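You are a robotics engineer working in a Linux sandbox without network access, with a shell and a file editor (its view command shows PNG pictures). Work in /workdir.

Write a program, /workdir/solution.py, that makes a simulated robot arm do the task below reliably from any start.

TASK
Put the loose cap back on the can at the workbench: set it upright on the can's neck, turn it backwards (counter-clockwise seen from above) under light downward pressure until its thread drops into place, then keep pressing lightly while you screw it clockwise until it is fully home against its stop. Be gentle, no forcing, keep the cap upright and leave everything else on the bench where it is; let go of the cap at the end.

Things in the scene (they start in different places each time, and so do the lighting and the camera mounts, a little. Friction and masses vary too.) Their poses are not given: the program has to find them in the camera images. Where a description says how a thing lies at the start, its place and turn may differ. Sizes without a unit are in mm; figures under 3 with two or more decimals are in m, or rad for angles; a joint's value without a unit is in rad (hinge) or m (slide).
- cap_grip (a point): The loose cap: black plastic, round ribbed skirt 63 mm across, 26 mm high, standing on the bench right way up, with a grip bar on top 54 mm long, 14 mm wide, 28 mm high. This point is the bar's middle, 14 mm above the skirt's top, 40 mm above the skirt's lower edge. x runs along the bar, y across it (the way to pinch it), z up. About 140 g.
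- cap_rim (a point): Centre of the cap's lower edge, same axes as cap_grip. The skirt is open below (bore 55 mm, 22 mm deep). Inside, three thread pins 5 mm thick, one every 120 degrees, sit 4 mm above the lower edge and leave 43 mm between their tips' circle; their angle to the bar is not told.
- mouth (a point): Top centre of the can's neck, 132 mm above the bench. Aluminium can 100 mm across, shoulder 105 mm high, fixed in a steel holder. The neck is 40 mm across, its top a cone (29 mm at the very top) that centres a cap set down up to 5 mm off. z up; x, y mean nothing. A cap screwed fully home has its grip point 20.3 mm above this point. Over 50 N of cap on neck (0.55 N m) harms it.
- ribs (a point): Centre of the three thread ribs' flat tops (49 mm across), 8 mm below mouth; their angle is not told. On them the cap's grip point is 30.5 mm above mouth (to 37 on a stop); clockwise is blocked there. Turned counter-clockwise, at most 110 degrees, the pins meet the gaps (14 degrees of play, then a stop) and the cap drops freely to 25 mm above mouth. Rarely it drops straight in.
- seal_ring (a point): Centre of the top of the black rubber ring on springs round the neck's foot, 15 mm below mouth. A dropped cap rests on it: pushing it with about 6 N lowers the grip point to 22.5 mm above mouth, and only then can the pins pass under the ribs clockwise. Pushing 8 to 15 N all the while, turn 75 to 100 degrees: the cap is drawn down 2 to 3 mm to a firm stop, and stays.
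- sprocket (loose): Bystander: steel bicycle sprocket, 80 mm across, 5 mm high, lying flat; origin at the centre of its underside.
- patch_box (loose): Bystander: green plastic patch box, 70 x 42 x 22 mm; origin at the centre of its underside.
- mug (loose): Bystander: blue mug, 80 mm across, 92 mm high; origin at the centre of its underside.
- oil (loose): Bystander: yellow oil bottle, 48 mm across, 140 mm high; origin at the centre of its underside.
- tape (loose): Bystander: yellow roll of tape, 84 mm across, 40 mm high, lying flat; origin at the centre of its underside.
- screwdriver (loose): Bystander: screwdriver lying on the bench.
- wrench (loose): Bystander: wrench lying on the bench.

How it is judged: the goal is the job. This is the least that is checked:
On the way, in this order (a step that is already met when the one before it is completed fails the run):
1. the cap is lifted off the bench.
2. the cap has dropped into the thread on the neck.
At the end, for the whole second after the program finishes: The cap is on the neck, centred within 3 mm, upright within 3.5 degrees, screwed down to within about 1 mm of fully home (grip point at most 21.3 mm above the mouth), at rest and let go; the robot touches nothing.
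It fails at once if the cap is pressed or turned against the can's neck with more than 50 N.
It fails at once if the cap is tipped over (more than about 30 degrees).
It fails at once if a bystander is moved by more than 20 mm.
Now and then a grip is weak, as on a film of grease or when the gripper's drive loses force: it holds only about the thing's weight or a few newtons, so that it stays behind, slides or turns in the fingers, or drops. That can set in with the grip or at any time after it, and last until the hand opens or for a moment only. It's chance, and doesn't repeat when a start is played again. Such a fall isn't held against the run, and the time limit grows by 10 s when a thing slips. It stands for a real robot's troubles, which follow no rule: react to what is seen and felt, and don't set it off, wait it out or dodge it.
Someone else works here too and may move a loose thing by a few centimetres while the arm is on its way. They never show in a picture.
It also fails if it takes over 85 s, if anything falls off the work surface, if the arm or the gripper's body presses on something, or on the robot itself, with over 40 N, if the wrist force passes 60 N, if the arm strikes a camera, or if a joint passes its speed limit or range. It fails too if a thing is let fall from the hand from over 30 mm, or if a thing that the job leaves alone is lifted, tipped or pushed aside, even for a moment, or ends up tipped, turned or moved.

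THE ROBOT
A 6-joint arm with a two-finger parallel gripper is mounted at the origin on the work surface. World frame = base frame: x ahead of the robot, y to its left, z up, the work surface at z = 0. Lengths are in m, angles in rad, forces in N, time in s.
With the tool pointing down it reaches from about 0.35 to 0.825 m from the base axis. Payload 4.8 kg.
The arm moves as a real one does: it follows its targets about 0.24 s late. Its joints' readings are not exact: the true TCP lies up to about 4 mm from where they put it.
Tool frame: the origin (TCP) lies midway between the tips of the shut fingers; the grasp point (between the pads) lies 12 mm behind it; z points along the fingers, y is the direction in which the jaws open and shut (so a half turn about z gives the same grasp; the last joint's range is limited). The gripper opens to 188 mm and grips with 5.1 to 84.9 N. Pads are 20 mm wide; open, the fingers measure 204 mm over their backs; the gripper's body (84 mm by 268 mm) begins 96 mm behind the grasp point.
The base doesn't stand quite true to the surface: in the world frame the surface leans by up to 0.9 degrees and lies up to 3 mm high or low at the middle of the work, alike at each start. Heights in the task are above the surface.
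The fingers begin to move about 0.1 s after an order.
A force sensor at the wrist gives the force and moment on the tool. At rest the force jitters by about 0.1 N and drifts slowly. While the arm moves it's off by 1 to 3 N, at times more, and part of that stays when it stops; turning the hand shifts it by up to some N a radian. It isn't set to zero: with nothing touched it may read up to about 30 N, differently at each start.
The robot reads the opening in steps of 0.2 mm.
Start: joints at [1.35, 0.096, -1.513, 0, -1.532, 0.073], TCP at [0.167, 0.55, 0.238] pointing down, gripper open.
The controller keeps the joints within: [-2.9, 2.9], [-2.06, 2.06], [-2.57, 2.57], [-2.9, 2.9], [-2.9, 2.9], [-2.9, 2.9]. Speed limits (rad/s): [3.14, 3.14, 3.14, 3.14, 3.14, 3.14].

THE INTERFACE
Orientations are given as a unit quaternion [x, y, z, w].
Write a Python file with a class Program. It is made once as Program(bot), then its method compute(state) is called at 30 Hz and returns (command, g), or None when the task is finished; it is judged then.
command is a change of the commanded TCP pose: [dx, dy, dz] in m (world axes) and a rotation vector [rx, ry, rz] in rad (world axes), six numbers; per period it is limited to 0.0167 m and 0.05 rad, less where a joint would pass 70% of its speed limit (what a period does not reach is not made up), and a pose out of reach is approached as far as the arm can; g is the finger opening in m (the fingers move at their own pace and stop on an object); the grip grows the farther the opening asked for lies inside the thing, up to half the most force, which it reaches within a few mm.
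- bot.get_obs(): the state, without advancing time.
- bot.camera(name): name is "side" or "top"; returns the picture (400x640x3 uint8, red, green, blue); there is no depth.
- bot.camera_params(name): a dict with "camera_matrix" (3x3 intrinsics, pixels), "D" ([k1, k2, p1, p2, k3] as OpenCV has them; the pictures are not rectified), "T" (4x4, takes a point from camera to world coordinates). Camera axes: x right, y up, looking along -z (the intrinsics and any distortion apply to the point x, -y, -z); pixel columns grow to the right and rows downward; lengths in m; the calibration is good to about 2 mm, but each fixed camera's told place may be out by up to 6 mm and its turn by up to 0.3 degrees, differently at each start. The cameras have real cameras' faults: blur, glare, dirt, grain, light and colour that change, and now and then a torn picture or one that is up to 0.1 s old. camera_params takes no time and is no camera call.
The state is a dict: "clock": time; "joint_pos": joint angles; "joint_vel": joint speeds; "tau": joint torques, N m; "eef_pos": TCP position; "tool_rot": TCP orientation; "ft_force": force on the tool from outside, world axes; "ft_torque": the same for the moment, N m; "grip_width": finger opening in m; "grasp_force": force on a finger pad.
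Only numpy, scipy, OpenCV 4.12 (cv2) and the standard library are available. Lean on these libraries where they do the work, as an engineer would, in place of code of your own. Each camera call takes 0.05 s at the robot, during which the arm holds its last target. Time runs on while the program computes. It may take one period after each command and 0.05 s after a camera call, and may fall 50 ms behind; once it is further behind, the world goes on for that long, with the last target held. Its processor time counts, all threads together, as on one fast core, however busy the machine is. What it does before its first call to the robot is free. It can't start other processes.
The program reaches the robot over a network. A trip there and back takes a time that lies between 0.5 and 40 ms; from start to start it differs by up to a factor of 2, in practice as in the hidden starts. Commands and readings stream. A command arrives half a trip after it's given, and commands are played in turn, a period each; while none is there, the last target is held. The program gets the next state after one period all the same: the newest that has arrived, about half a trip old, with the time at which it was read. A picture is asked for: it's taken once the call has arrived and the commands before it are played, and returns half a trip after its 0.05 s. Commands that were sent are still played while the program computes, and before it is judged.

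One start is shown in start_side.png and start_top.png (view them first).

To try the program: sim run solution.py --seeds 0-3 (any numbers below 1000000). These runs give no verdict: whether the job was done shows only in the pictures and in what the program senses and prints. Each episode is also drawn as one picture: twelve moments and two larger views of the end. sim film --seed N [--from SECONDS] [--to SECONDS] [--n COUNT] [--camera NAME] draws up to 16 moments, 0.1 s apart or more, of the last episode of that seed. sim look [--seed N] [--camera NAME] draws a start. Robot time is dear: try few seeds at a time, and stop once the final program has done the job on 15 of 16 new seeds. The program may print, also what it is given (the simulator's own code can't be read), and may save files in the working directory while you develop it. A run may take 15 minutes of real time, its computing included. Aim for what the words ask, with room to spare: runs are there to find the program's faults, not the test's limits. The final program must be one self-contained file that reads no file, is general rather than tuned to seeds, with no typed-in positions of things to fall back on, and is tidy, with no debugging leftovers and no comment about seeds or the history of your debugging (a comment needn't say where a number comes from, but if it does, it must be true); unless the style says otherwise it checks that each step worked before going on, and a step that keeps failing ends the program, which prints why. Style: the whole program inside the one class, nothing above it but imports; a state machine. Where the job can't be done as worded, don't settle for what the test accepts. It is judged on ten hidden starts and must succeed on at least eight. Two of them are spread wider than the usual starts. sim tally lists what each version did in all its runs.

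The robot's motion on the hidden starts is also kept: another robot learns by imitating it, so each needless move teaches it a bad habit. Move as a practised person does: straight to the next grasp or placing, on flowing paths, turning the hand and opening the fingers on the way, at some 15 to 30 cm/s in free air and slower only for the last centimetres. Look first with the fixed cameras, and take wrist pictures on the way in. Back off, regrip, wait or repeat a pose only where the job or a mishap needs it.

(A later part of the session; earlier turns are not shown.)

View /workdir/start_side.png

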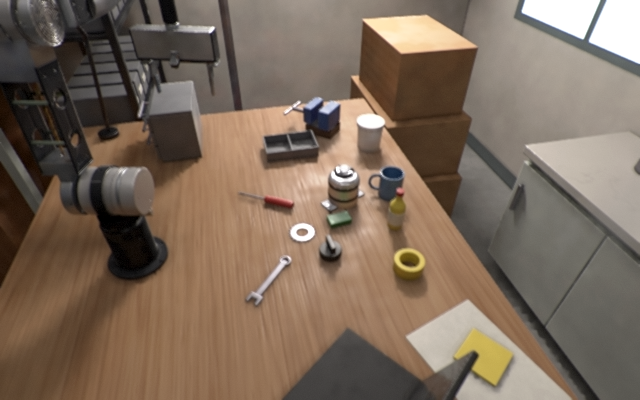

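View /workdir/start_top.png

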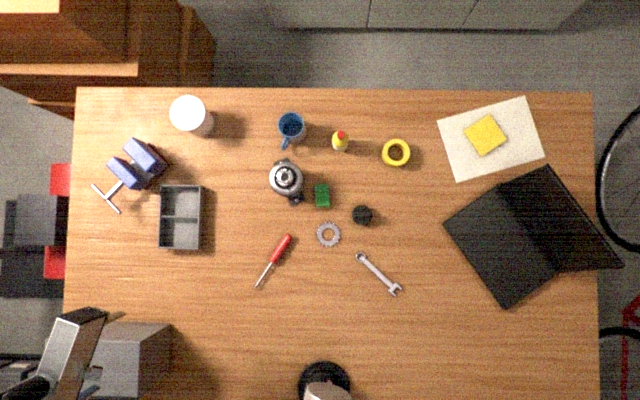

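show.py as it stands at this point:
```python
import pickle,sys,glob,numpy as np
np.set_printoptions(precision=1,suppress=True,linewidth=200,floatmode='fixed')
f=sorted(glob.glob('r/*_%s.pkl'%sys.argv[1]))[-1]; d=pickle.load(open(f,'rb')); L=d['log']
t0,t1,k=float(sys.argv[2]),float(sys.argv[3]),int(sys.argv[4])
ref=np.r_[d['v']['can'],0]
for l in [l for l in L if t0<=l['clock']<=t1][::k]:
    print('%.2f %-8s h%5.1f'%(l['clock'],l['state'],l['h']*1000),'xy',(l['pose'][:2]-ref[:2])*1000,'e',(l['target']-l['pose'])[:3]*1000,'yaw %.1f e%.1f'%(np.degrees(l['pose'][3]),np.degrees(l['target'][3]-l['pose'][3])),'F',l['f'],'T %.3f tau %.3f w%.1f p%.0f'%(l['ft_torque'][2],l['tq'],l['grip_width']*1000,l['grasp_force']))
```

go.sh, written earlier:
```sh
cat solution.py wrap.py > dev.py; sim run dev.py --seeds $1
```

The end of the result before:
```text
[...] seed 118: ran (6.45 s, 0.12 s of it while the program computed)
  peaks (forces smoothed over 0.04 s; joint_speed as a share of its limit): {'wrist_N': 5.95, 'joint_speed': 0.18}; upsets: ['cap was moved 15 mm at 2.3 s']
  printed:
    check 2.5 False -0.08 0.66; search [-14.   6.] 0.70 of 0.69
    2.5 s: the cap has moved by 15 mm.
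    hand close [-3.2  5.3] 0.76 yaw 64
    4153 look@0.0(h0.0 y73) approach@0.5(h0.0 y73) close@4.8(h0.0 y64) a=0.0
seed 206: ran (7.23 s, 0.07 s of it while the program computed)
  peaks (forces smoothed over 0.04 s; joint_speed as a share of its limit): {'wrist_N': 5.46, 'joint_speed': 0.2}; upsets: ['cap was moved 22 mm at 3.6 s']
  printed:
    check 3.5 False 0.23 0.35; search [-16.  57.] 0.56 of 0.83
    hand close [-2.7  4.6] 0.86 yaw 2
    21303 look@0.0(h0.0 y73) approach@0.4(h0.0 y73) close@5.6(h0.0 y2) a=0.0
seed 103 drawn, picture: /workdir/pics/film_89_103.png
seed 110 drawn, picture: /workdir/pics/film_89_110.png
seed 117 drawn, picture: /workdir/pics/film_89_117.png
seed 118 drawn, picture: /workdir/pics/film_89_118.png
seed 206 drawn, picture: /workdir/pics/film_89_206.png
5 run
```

```bash
cd /workdir && sim run solution.py --seeds 300-307
```

```text
seed 300: ran (21.54 s, 0.08 s of it while the program computed)
  peaks (forces smoothed over 0.04 s; joint_speed as a share of its limit): {'wrist_N': 12.5, 'joint_speed': 0.28}; upsets: ['cap was moved 15 mm at 2.3 s']
  printed:
    2.9 s: the cap has moved by 15 mm.
    18.9 s: at the stop after 92 degrees, 19.3 mm above the mouth.
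    The cap is screwed home. Most torque in the last joint: 0.55 N m.
seed 301: ran (21.31 s, 0.05 s of it while the program computed)
  peaks (forces smoothed over 0.04 s; joint_speed as a share of its limit): {'wrist_N': 9.13, 'joint_speed': 0.34}; upsets: ['cap was moved 23 mm at 1.9 s']
  printed:
    2.6 s: the cap has moved by 24 mm.
    9.7 s: the cap wedges against a stop; trying again.
    18.7 s: at the stop after 93 degrees, 18.9 mm above the mouth.
    The cap is screwed home. Most torque in the last joint: 0.56 N m.
seed 302: ran (21.6 s, 0.39 s of it while the program computed)
  peaks (forces smoothed over 0.04 s; joint_speed as a share of its limit): {'wrist_N': 12.81, 'joint_speed': 0.24}; upsets: ['cap was moved 35 mm at 2.4 s']
  printed:
    3.2 s: the cap has moved by 34 mm.
    18.9 s: at the stop after 89 degrees, 19.9 mm above the mouth.
    The cap is screwed home. Most torque in the last joint: 0.45 N m.
seed 303: ran (19.83 s, 0.1 s of it while the program computed)
  peaks (forces smoothed over 0.04 s; joint_speed as a share of its limit): {'wrist_N': 13.72, 'joint_speed': 0.31}
  printed:
    17.1 s: at the stop after 90 degrees, 18.8 mm above the mouth.
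    The cap is screwed home. Most torque in the last joint: 0.57 N m.
seed 304: ran (18.04 s, 0.12 s of it while the program computed)
  peaks (forces smoothed over 0.04 s; joint_speed as a share of its limit): {'wrist_N': 9.01, 'joint_speed': 0.26}
  printed:
    15.4 s: at the stop after 89 degrees, 19.5 mm above the mouth.
    The cap is screwed home. Most torque in the last joint: 0.52 N m.
seed 305: ran (18.24 s, 0.15 s of it while the program computed)
  peaks (forces smoothed over 0.04 s; joint_speed as a share of its limit): {'wrist_N': 13.78, 'joint_speed': 0.24}; upsets: ['cap was moved 32 mm at 1.6 s']
  printed:
    2.5 s: the cap has moved by 33 mm.
    15.6 s: at the stop after 91 degrees, 19.6 mm above the mouth.
    The cap is screwed home. Most torque in the last joint: 0.42 N m.
seed 306: ran (19.23 s, 0.12 s of it while the program computed)
  peaks (forces smoothed over 0.04 s; joint_speed as a share of its limit): {'wrist_N': 15.07, 'joint_speed': 0.28}; upsets: ['cap was moved 31 mm at 1.7 s']
  printed:
    2.6 s: the cap has moved by 32 mm.
    16.6 s: at the stop after 89 degrees, 18.5 mm above the mouth.
    The cap is screwed home. Most torque in the last joint: 0.55 N m.
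seed 307: ran (22.06 s, 0.12 s of it while the program computed)
  peaks (forces smoothed over 0.04 s; joint_speed as a share of its limit): {'wrist_N': 12.15, 'joint_speed': 0.41}
  printed:
    10.3 s: the cap wedges against a stop; trying again.
    19.4 s: at the stop after 81 degrees, 18.5 mm above the mouth.
    The cap is screwed home. Most torque in the last joint: 0.53 N m.
seed 300 drawn, picture: /workdir/pics/film_97_300.png
seed 301 drawn, picture: /workdir/pics/film_97_301.png
seed 302 drawn, picture: /workdir/pics/film_97_302.png
seed 303 drawn, picture: /workdir/pics/film_97_303.png
seed 304 drawn, picture: /workdir/pics/film_97_304.png
seed 305 drawn, picture: /workdir/pics/film_97_305.png
seed 306 drawn, picture: /workdir/pics/film_97_306.png
seed 307 drawn, picture: /workdir/pics/film_97_307.png
8 run
```

```bash
cd /workdir && sim run solution.py --seeds 308-315; sim tally | tail -12
```

```text
seed 308: ran (19.4 s, 0.23 s of it while the program computed)
  peaks (forces smoothed over 0.04 s; joint_speed as a share of its limit): {'wrist_N': 12.59, 'joint_speed': 0.24}; upsets: ['cap was moved 21 mm at 2.4 s']
  printed:
    3.2 s: the cap has moved by 21 mm.
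    16.7 s: at the stop after 88 degrees, 18.8 mm above the mouth.
    The cap is screwed home. Most torque in the last joint: 0.60 N m.
seed 309: ran (20.39 s, 0.08 s of it while the program computed)
  peaks (forces smoothed over 0.04 s; joint_speed as a share of its limit): {'wrist_N': 9.34, 'joint_speed': 0.24}
  printed:
    17.8 s: at the stop after 92 degrees, 19.5 mm above the mouth.
    The cap is screwed home. Most torque in the last joint: 0.57 N m.
seed 310: ran (19.41 s, 0.08 s of it while the program computed)
  peaks (forces smoothed over 0.04 s; joint_speed as a share of its limit): {'wrist_N': 11.86, 'joint_speed': 0.24}
  printed:
    16.7 s: at the stop after 100 degrees, 18.8 mm above the mouth.
    The cap is screwed home. Most torque in the last joint: 0.68 N m.
seed 311: ran (18.32 s, 0.13 s of it while the program computed)
  peaks (forces smoothed over 0.04 s; joint_speed as a share of its limit): {'wrist_N': 8.6, 'joint_speed': 0.48}
  printed:
    15.7 s: at the stop after 91 degrees, 19.8 mm above the mouth.
    The cap is screwed home. Most torque in the last joint: 0.54 N m.
seed 312: ran (20.27 s, 0.07 s of it while the program computed)
  peaks (forces smoothed over 0.04 s; joint_speed as a share of its limit): {'wrist_N': 12.53, 'joint_speed': 0.26}; upsets: ['cap was moved 31 mm at 3.8 s']
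  printed:
    4.3 s: the cap has moved by 31 mm.
    17.6 s: at the stop after 84 degrees, 18.5 mm above the mouth.
    The cap is screwed home. Most torque in the last joint: 0.56 N m.
seed 313: ran (19.27 s, 0.17 s of it while the program computed)
  peaks (forces smoothed over 0.04 s; joint_speed as a share of its limit): {'wrist_N': 8.78, 'joint_speed': 0.32}; upsets: ['cap was moved 16 mm at 3.2 s']
  printed:
    4.1 s: the cap has moved by 16 mm.
    16.7 s: at the stop after 90 degrees, 19.5 mm above the mouth.
    The cap is screwed home. Most torque in the last joint: 0.51 N m.
seed 314: ran (25.33 s, 0.28 s of it while the program computed)
  peaks (forces smoothed over 0.04 s; joint_speed as a share of its limit): {'wrist_N': 11.82, 'joint_speed': 0.24}; upsets: ['cap was moved 18 mm at 1.9 s']
  printed:
    2.6 s: the cap has moved by 17 mm.
    15.4 s: the cap stops short of home; trying again.
    22.6 s: at the stop after 86 degrees, 21.0 mm above the mouth.
    The cap is screwed home. Most torque in the last joint: 0.57 N m.
seed 315: ran (21.66 s, 0.23 s of it while the program computed)
  peaks (forces smoothed over 0.04 s; joint_speed as a share of its limit): {'wrist_N': 9.84, 'joint_speed': 0.24}
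  printed:
    19.1 s: at the stop after 90 degrees, 18.7 mm above the mouth.
    The cap is screwed home. Most torque in the last joint: 0.55 N m.
seed 308 drawn, picture: /workdir/pics/film_105_308.png
seed 309 drawn, picture: /workdir/pics/film_105_309.png
seed 310 drawn, picture: /workdir/pics/film_105_310.png
seed 311 drawn, picture: /workdir/pics/film_105_311.png
seed 312 drawn, picture: /workdir/pics/film_105_312.png
seed 313 drawn, picture: /workdir/pics/film_105_313.png
seed 314 drawn, picture: /workdir/pics/film_105_314.png
seed 315 drawn, picture: /workdir/pics/film_105_315.png
8 run
version 14, solution.py: 8 runs, on seeds 100-107; peak wrist force 22 N, highest fall 0 mm, largest shift of a thing to be left alone 0 mm
version 15, dev.py: 3 runs, on seeds 103-104,106; peak wrist force 14 N, highest fall 4 mm, largest shift of a thing to be left alone 0 mm
version 16, dev.py: 2 runs, on seeds 103-104; peak wrist force 17 N, highest fall 0 mm, largest shift of a thing to be left alone 0 mm
version 17, dev.py: 2 runs, on seeds 103-104; peak wrist force 14 N, highest fall 0 mm, largest shift of a thing to be left alone 0 mm
version 18, dev.py: 6 runs, on seeds 103,110-114; peak wrist force 14 N, highest fall 0 mm, largest shift of a thing to be left alone 0 mm
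version 19, dev.py: 6 runs, on seeds 114-119; peak wrist force 15 N, highest fall 0 mm, largest shift of a thing to be left alone 0 mm
version 20, dev.py: 3 runs, on seeds 112,116,119; peak wrist force 15 N, highest fall 0 mm, largest shift of a thing to be left alone 0 mm
version 21, solution.py: 8 runs, on seeds 200-207; peak wrist force 39 N, highest fall 0 mm, largest shift of a thing to be left alone 0 mm
version 22, dev.py: 1 runs, on seeds 207; peak wrist force 39 N, highest fall 0 mm, largest shift of a thing to be left alone 0 mm
version 23, dev.py: 1 runs, on seeds 207; peak wrist force 10 N, highest fall 0 mm, largest shift of a thing to be left alone 0 mm
version 24, dev2.py: 5 runs, on seeds 103,110,117-118,206; peak wrist force 15 N, highest fall 0 mm, largest shift of a thing to be left alone 0 mm
version 25, solution.py as it stands: 16 runs, on seeds 300-315; peak wrist force 15 N, highest fall 0 mm, largest shift of a thing to be left alone 0 mm
```

```bash
cd /workdir && cp pics/film_105_314.png pics/keep314.png; sh go.sh 310,314
```

View /workdir/pics/film_105_314.png

```text
seed 310: ran (19.37 s, 0.11 s of it while the program computed)
  peaks (forces smoothed over 0.04 s; joint_speed as a share of its limit): {'wrist_N': 12.0, 'joint_speed': 0.24}
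  printed:
    check 3.9 True 1.00 1.00; hand close [ 2.9 -0. ] 0.68 yaw 51
    hand carry [ 2.5 -1.6] 0.62 yaw 51
    16.7 s: at the stop after 100 degrees, 18.8 mm above the mouth.
    The cap is screwed home. Most torque in the last joint: 0.64 N m.
    tau -0.15..0.64  Fscrew 7.8..13.6 Fz -2.6..13.7 Flat 1.9 minpinch 42
    tau before screw 0.12..0.18
    14010 look@0.0(h0.0 y73) approach@0.5(h0.0 y73) close@4.8(h0.0 y51) carry@5.2(h-87.3 y51) lower@7.8(h64.9 y51) settle@9.9(h28.4 y51) load@10.1(h26.6 y51) screw@10.7(h21.1 y51) release@16.7(h18.8 y-49) leave@17.3(h22.9 y-49) a=1.9
seed 314: ran (20.22 s, 0.12 s of it while the program computed)
  peaks (forces smoothed over 0.04 s; joint_speed as a share of its limit): {'wrist_N': 13.65, 'joint_speed': 0.27}; upsets: ['cap was moved 18 mm at 1.8 s']
  printed:
    check 2.4 False 0.42 0.86; 2.4 s: the cap has moved by 17 mm.
    hand close [-2.5 -3.1] 0.52 yaw 93
    hand carry [-3.9  2.5] 0.66 yaw 7
    17.5 s: at the stop after 88 degrees, 18.5 mm above the mouth.
    The cap is screwed home. Most torque in the last joint: 0.50 N m.
    tau -0.27..0.50  Fscrew 8.0..15.7 Fz -1.0..15.7 Flat 5.3 minpinch 42
    tau before screw -0.27..0.25
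    10684 look@0.0(h0.0 y73) approach@0.5(h0.0 y73) close@3.9(h0.0 y93) carry@4.2(h-99.0 y93) lower@7.5(h62.2 y7) settle@8.9(h37.3 y7) centre@9.1(h36.9 y7) settle@9.3(h34.5 y7) unscrew@10.3(h30.1 y7) settle@12.0(h29.0 y56) load@12.5(h26.8 y59) screw@13.3(h20.9 y59) release@17.5(h18.5 y-29) leave@18.1(h18.9 y-29) a=4.4
seed 310 drawn, picture: /workdir/pics/film_107_310.png
seed 314 drawn, picture: /workdir/pics/film_107_314.png
2 run
```

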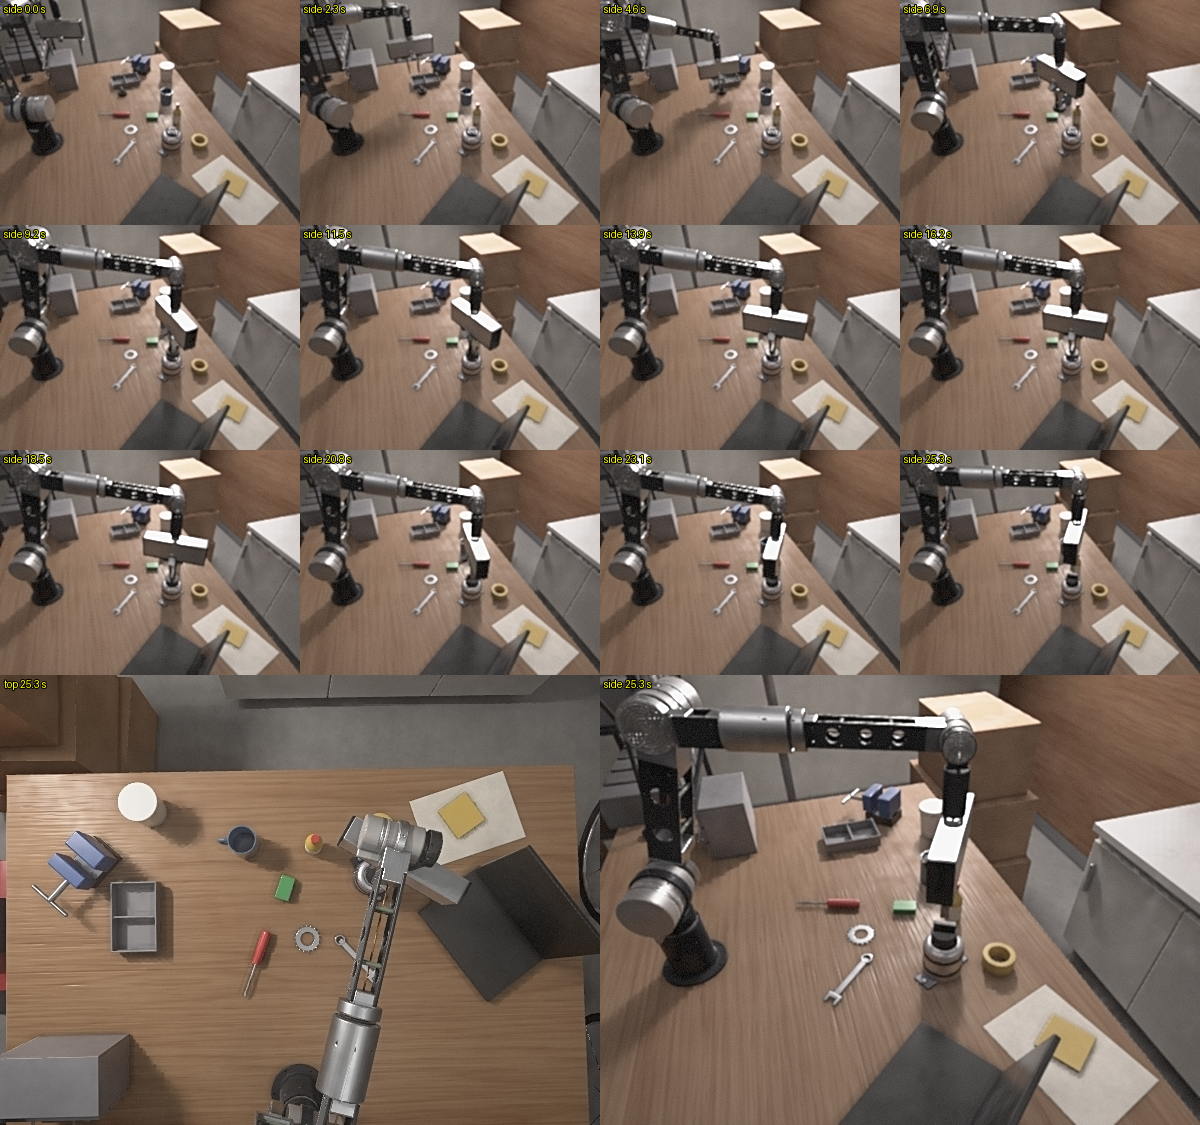

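```bash
cd /workdir && python3 show.py 14010 16.2 17.0 2; awk 'length>120' solution.py; grep -n -i "seed\|debug\|open(\|todo" solution.py; python3 -m pyflakes solution.py 2>&1 | head; grep -n "^[a-zA-Z]" solution.py; grep -n "#" solution.py | cut -c1-140; wc -l solution.py; sim tally | tail -3
```

```bash
cd /workdir && python3 - <<'E'
import cv2,numpy as np
t=[]
for s in range(300,316):
    f='pics/film_%d_%d.png'%(97 if s<308 else 105,s); im=cv2.imread(f)[675:,600:]
    c=cv2.resize(im[100:340,130:450],(400,300),interpolation=cv2.INTER_CUBIC); cv2.putText(c,str(s),(5,20),0,0.7,(0,255,255),2); t.append(c)
cv2.imwrite('pics/ends.png',np.vstack([np.hstack(t[i:i+4]) for i in range(0,16,4)]))
E
```

View /workdir/pics/ends.png

```text
16.23 screw    h 18.8 xy [-2.4  2.8] e [0.3 0.2 0.6] yaw -45.9 e-2.2 F [-0.4 -0.8 13.4] T -0.805 tau 0.409 w13.7 p42
16.29 screw    h 18.8 xy [-2.5  2.8] e [0.3 0.3 0.6] yaw -46.4 e-2.2 F [-0.6 -0.6 13.3] T -0.764 tau 0.432 w13.7 p42
16.36 screw    h 18.8 xy [-2.5  2.7] e [0.4 0.4 0.6] yaw -46.8 e-2.2 F [-0.6 -1.1 13.5] T -0.759 tau 0.438 w13.7 p42
16.43 screw    h 18.8 xy [-2.7  2.6] e [0.6 0.4 0.6] yaw -47.3 e-2.2 F [-0.5 -1.2 13.4] T -0.756 tau 0.441 w13.7 p42
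16.49 screw    h 18.8 xy [-2.8  2.5] e [0.7 0.5 0.6] yaw -47.7 e-2.2 F [-0.8 -0.9 13.2] T -0.735 tau 0.453 w13.7 p42
16.56 screw    h 18.8 xy [-2.9  2.5] e [0.8 0.7 0.6] yaw -48.2 e-2.2 F [-0.8 -0.8 13.4] T -0.720 tau 0.451 w13.7 p42
16.62 screw    h 18.8 xy [-3.0  2.4] e [0.9 0.7 0.6] yaw -48.6 e-2.2 F [-1.0 -0.8 13.2] T -0.689 tau 0.481 w13.7 p42
16.69 screw    h 18.8 xy [-3.1  2.3] e [0.9 0.7 0.6] yaw -49.1 e0.0 F [-1.3 -1.2 13.6] T -0.615 tau 0.549 w13.7 p42
16.76 release  h 18.8 xy [-3.2  2.3] e [1.0 0.7 6.1] yaw -49.5 e0.4 F [-1.1 -1.1 13.5] T -0.545 tau 0.641 w13.7 p42
16.82 release  h 18.8 xy [-3.2  2.3] e [1.0 0.7 8.0] yaw -49.5 e0.5 F [-1.3 -1.1 13.3] T -0.553 tau 0.427 w13.7 p42
16.89 release  h 18.9 xy [-3.2  2.3] e [1.1 0.7 7.9] yaw -49.5 e0.4 F [-0.4 -0.9  9.8] T -0.637 tau 0.113 w13.7 p42
16.96 release  h 19.4 xy [-3.2  2.4] e [1.1 0.7 7.4] yaw -49.3 e0.3 F [-0.2 -0.8  7.2] T -0.725 tau 0.028 w13.7 p42
155:    def reopen(self):
1:import cv2
2:import numpy as np
3:from scipy.ndimage import maximum_filter
4:from scipy.signal.windows import tukey
5:from scipy.spatial.transform import Rotation
8:class Program:
21:    # The robot's calibration, as measured: the bench plane z = BENCH . (1, x, y); how far the
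22:    # controller's first target lies from the first reading; and how far (outwards, leftwards)
23:    # the fingertips stand from where the picture of the gripper's body puts them.
28:    SENSOR = 0.215       # the wrist sensor above the TCP
30:    MOUTH = 0.132        # above the bench
31:    GRIP = 0.040         # the cap's grip point above its rim
32:    SKIRT = 0.026        # the skirt's top above the rim
33:    TIP = 0.0275         # the fingertips above the rim when gripping
34:    CLEAR = 0.165        # above everything in the way
35:    # What the cap rests on, told by its grip point's height above the mouth. Up to this height:
36:    DROPPED = 0.027      # the pins are in the gaps
37:    ON_RIBS = 0.0312     # the pins stand on the ribs
38:    ASKEW = 0.033        # off centre, the rim stands on a rib
39:    WEDGED = 0.0355      # a pin hangs on the edge of a stop
40:    ON_STOPS = 0.0366    # the pins stand on the stops
41:    PERCHED = 0.0395     # off centre, the rim stands on a stop; higher still, the cap has slid in the fingers
46:    SLIDES = 3           # towards the centre, for each setting down
47:    PATIENCE = 25.0      # s in one state
62:        self.running = 0.36      # N m that the last joint needs to keep the cap turning
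95:    # ---------------------------------------------------------------- states
116:        # The side camera keeps the cap in sight the longest, unless something stands in front of it.
253:        # Only pins that slide on the ribs warn of a stop, by dropping into the gaps before it.
261:                # A cap that has slid in the fingers may be in the gaps by now, with a stop close ahead.
356:            # Fingertips that press on the skirt would drag the hand sideways as they open.
395:    # ---------------------------------------------------------------- steps that states share
403:        # A cap that is out of sight at the end is approached more gently.
417:            return    # the hand hides it
457:        self.back_from = yaw          # where the backward turn began
458:        self.wary_until = -np.inf     # up to where it goes slowly
459:        self.eased = False            # whether the cap was lifted when it last wedged
460:        self.slides = 0               # how often the cap was slid towards the centre
461:        self.towards = np.zeros(2)    # the way to the centre, until the cap has slid there
462:        self.gap_yaw = None           # where the thread dropped in
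463:        self.level = 0.0              # the height at which the cap last came to rest
540:    # ---------------------------------------------------------------- sensing and moving
559:        # The last joint's torque (clockwise, with its own friction) does not drift as the hand turns.
641:    # ---------------------------------------------------------------- cameras
791:        # The wrist and the forearm hide part of the gripper's body.
803:    # A shape is a list of convex pieces, back to front: (corner points, index of its shade).
880 solution.py
version 23, dev.py: 3 runs, on seeds 207,310,314; peak wrist force 14 N, highest fall 0 mm, largest shift of a thing to be left alone 0 mm
version 24, dev2.py: 5 runs, on seeds 103,110,117-118,206; peak wrist force 15 N, highest fall 0 mm, largest shift of a thing to be left alone 0 mm
version 25, solution.py as it stands: 16 runs, on seeds 300-315; peak wrist force 15 N, highest fall 0 mm, largest shift of a thing to be left alone 0 mm
```

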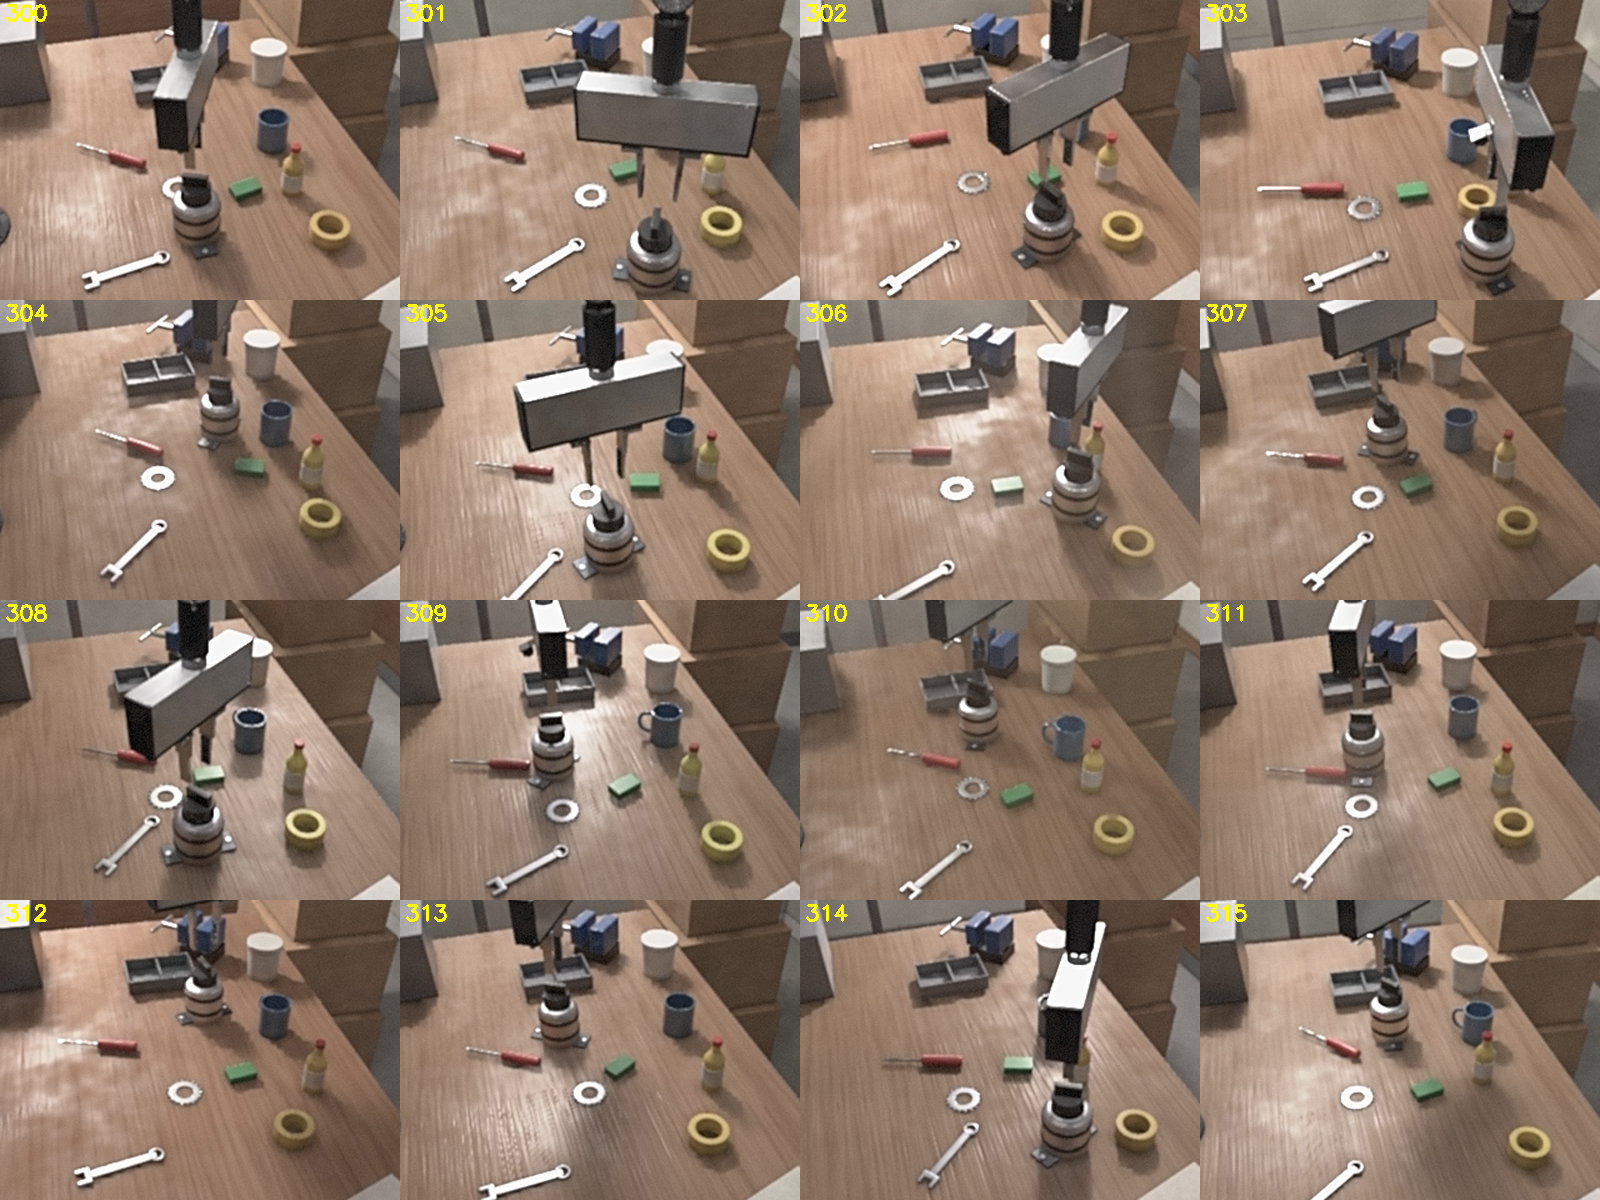

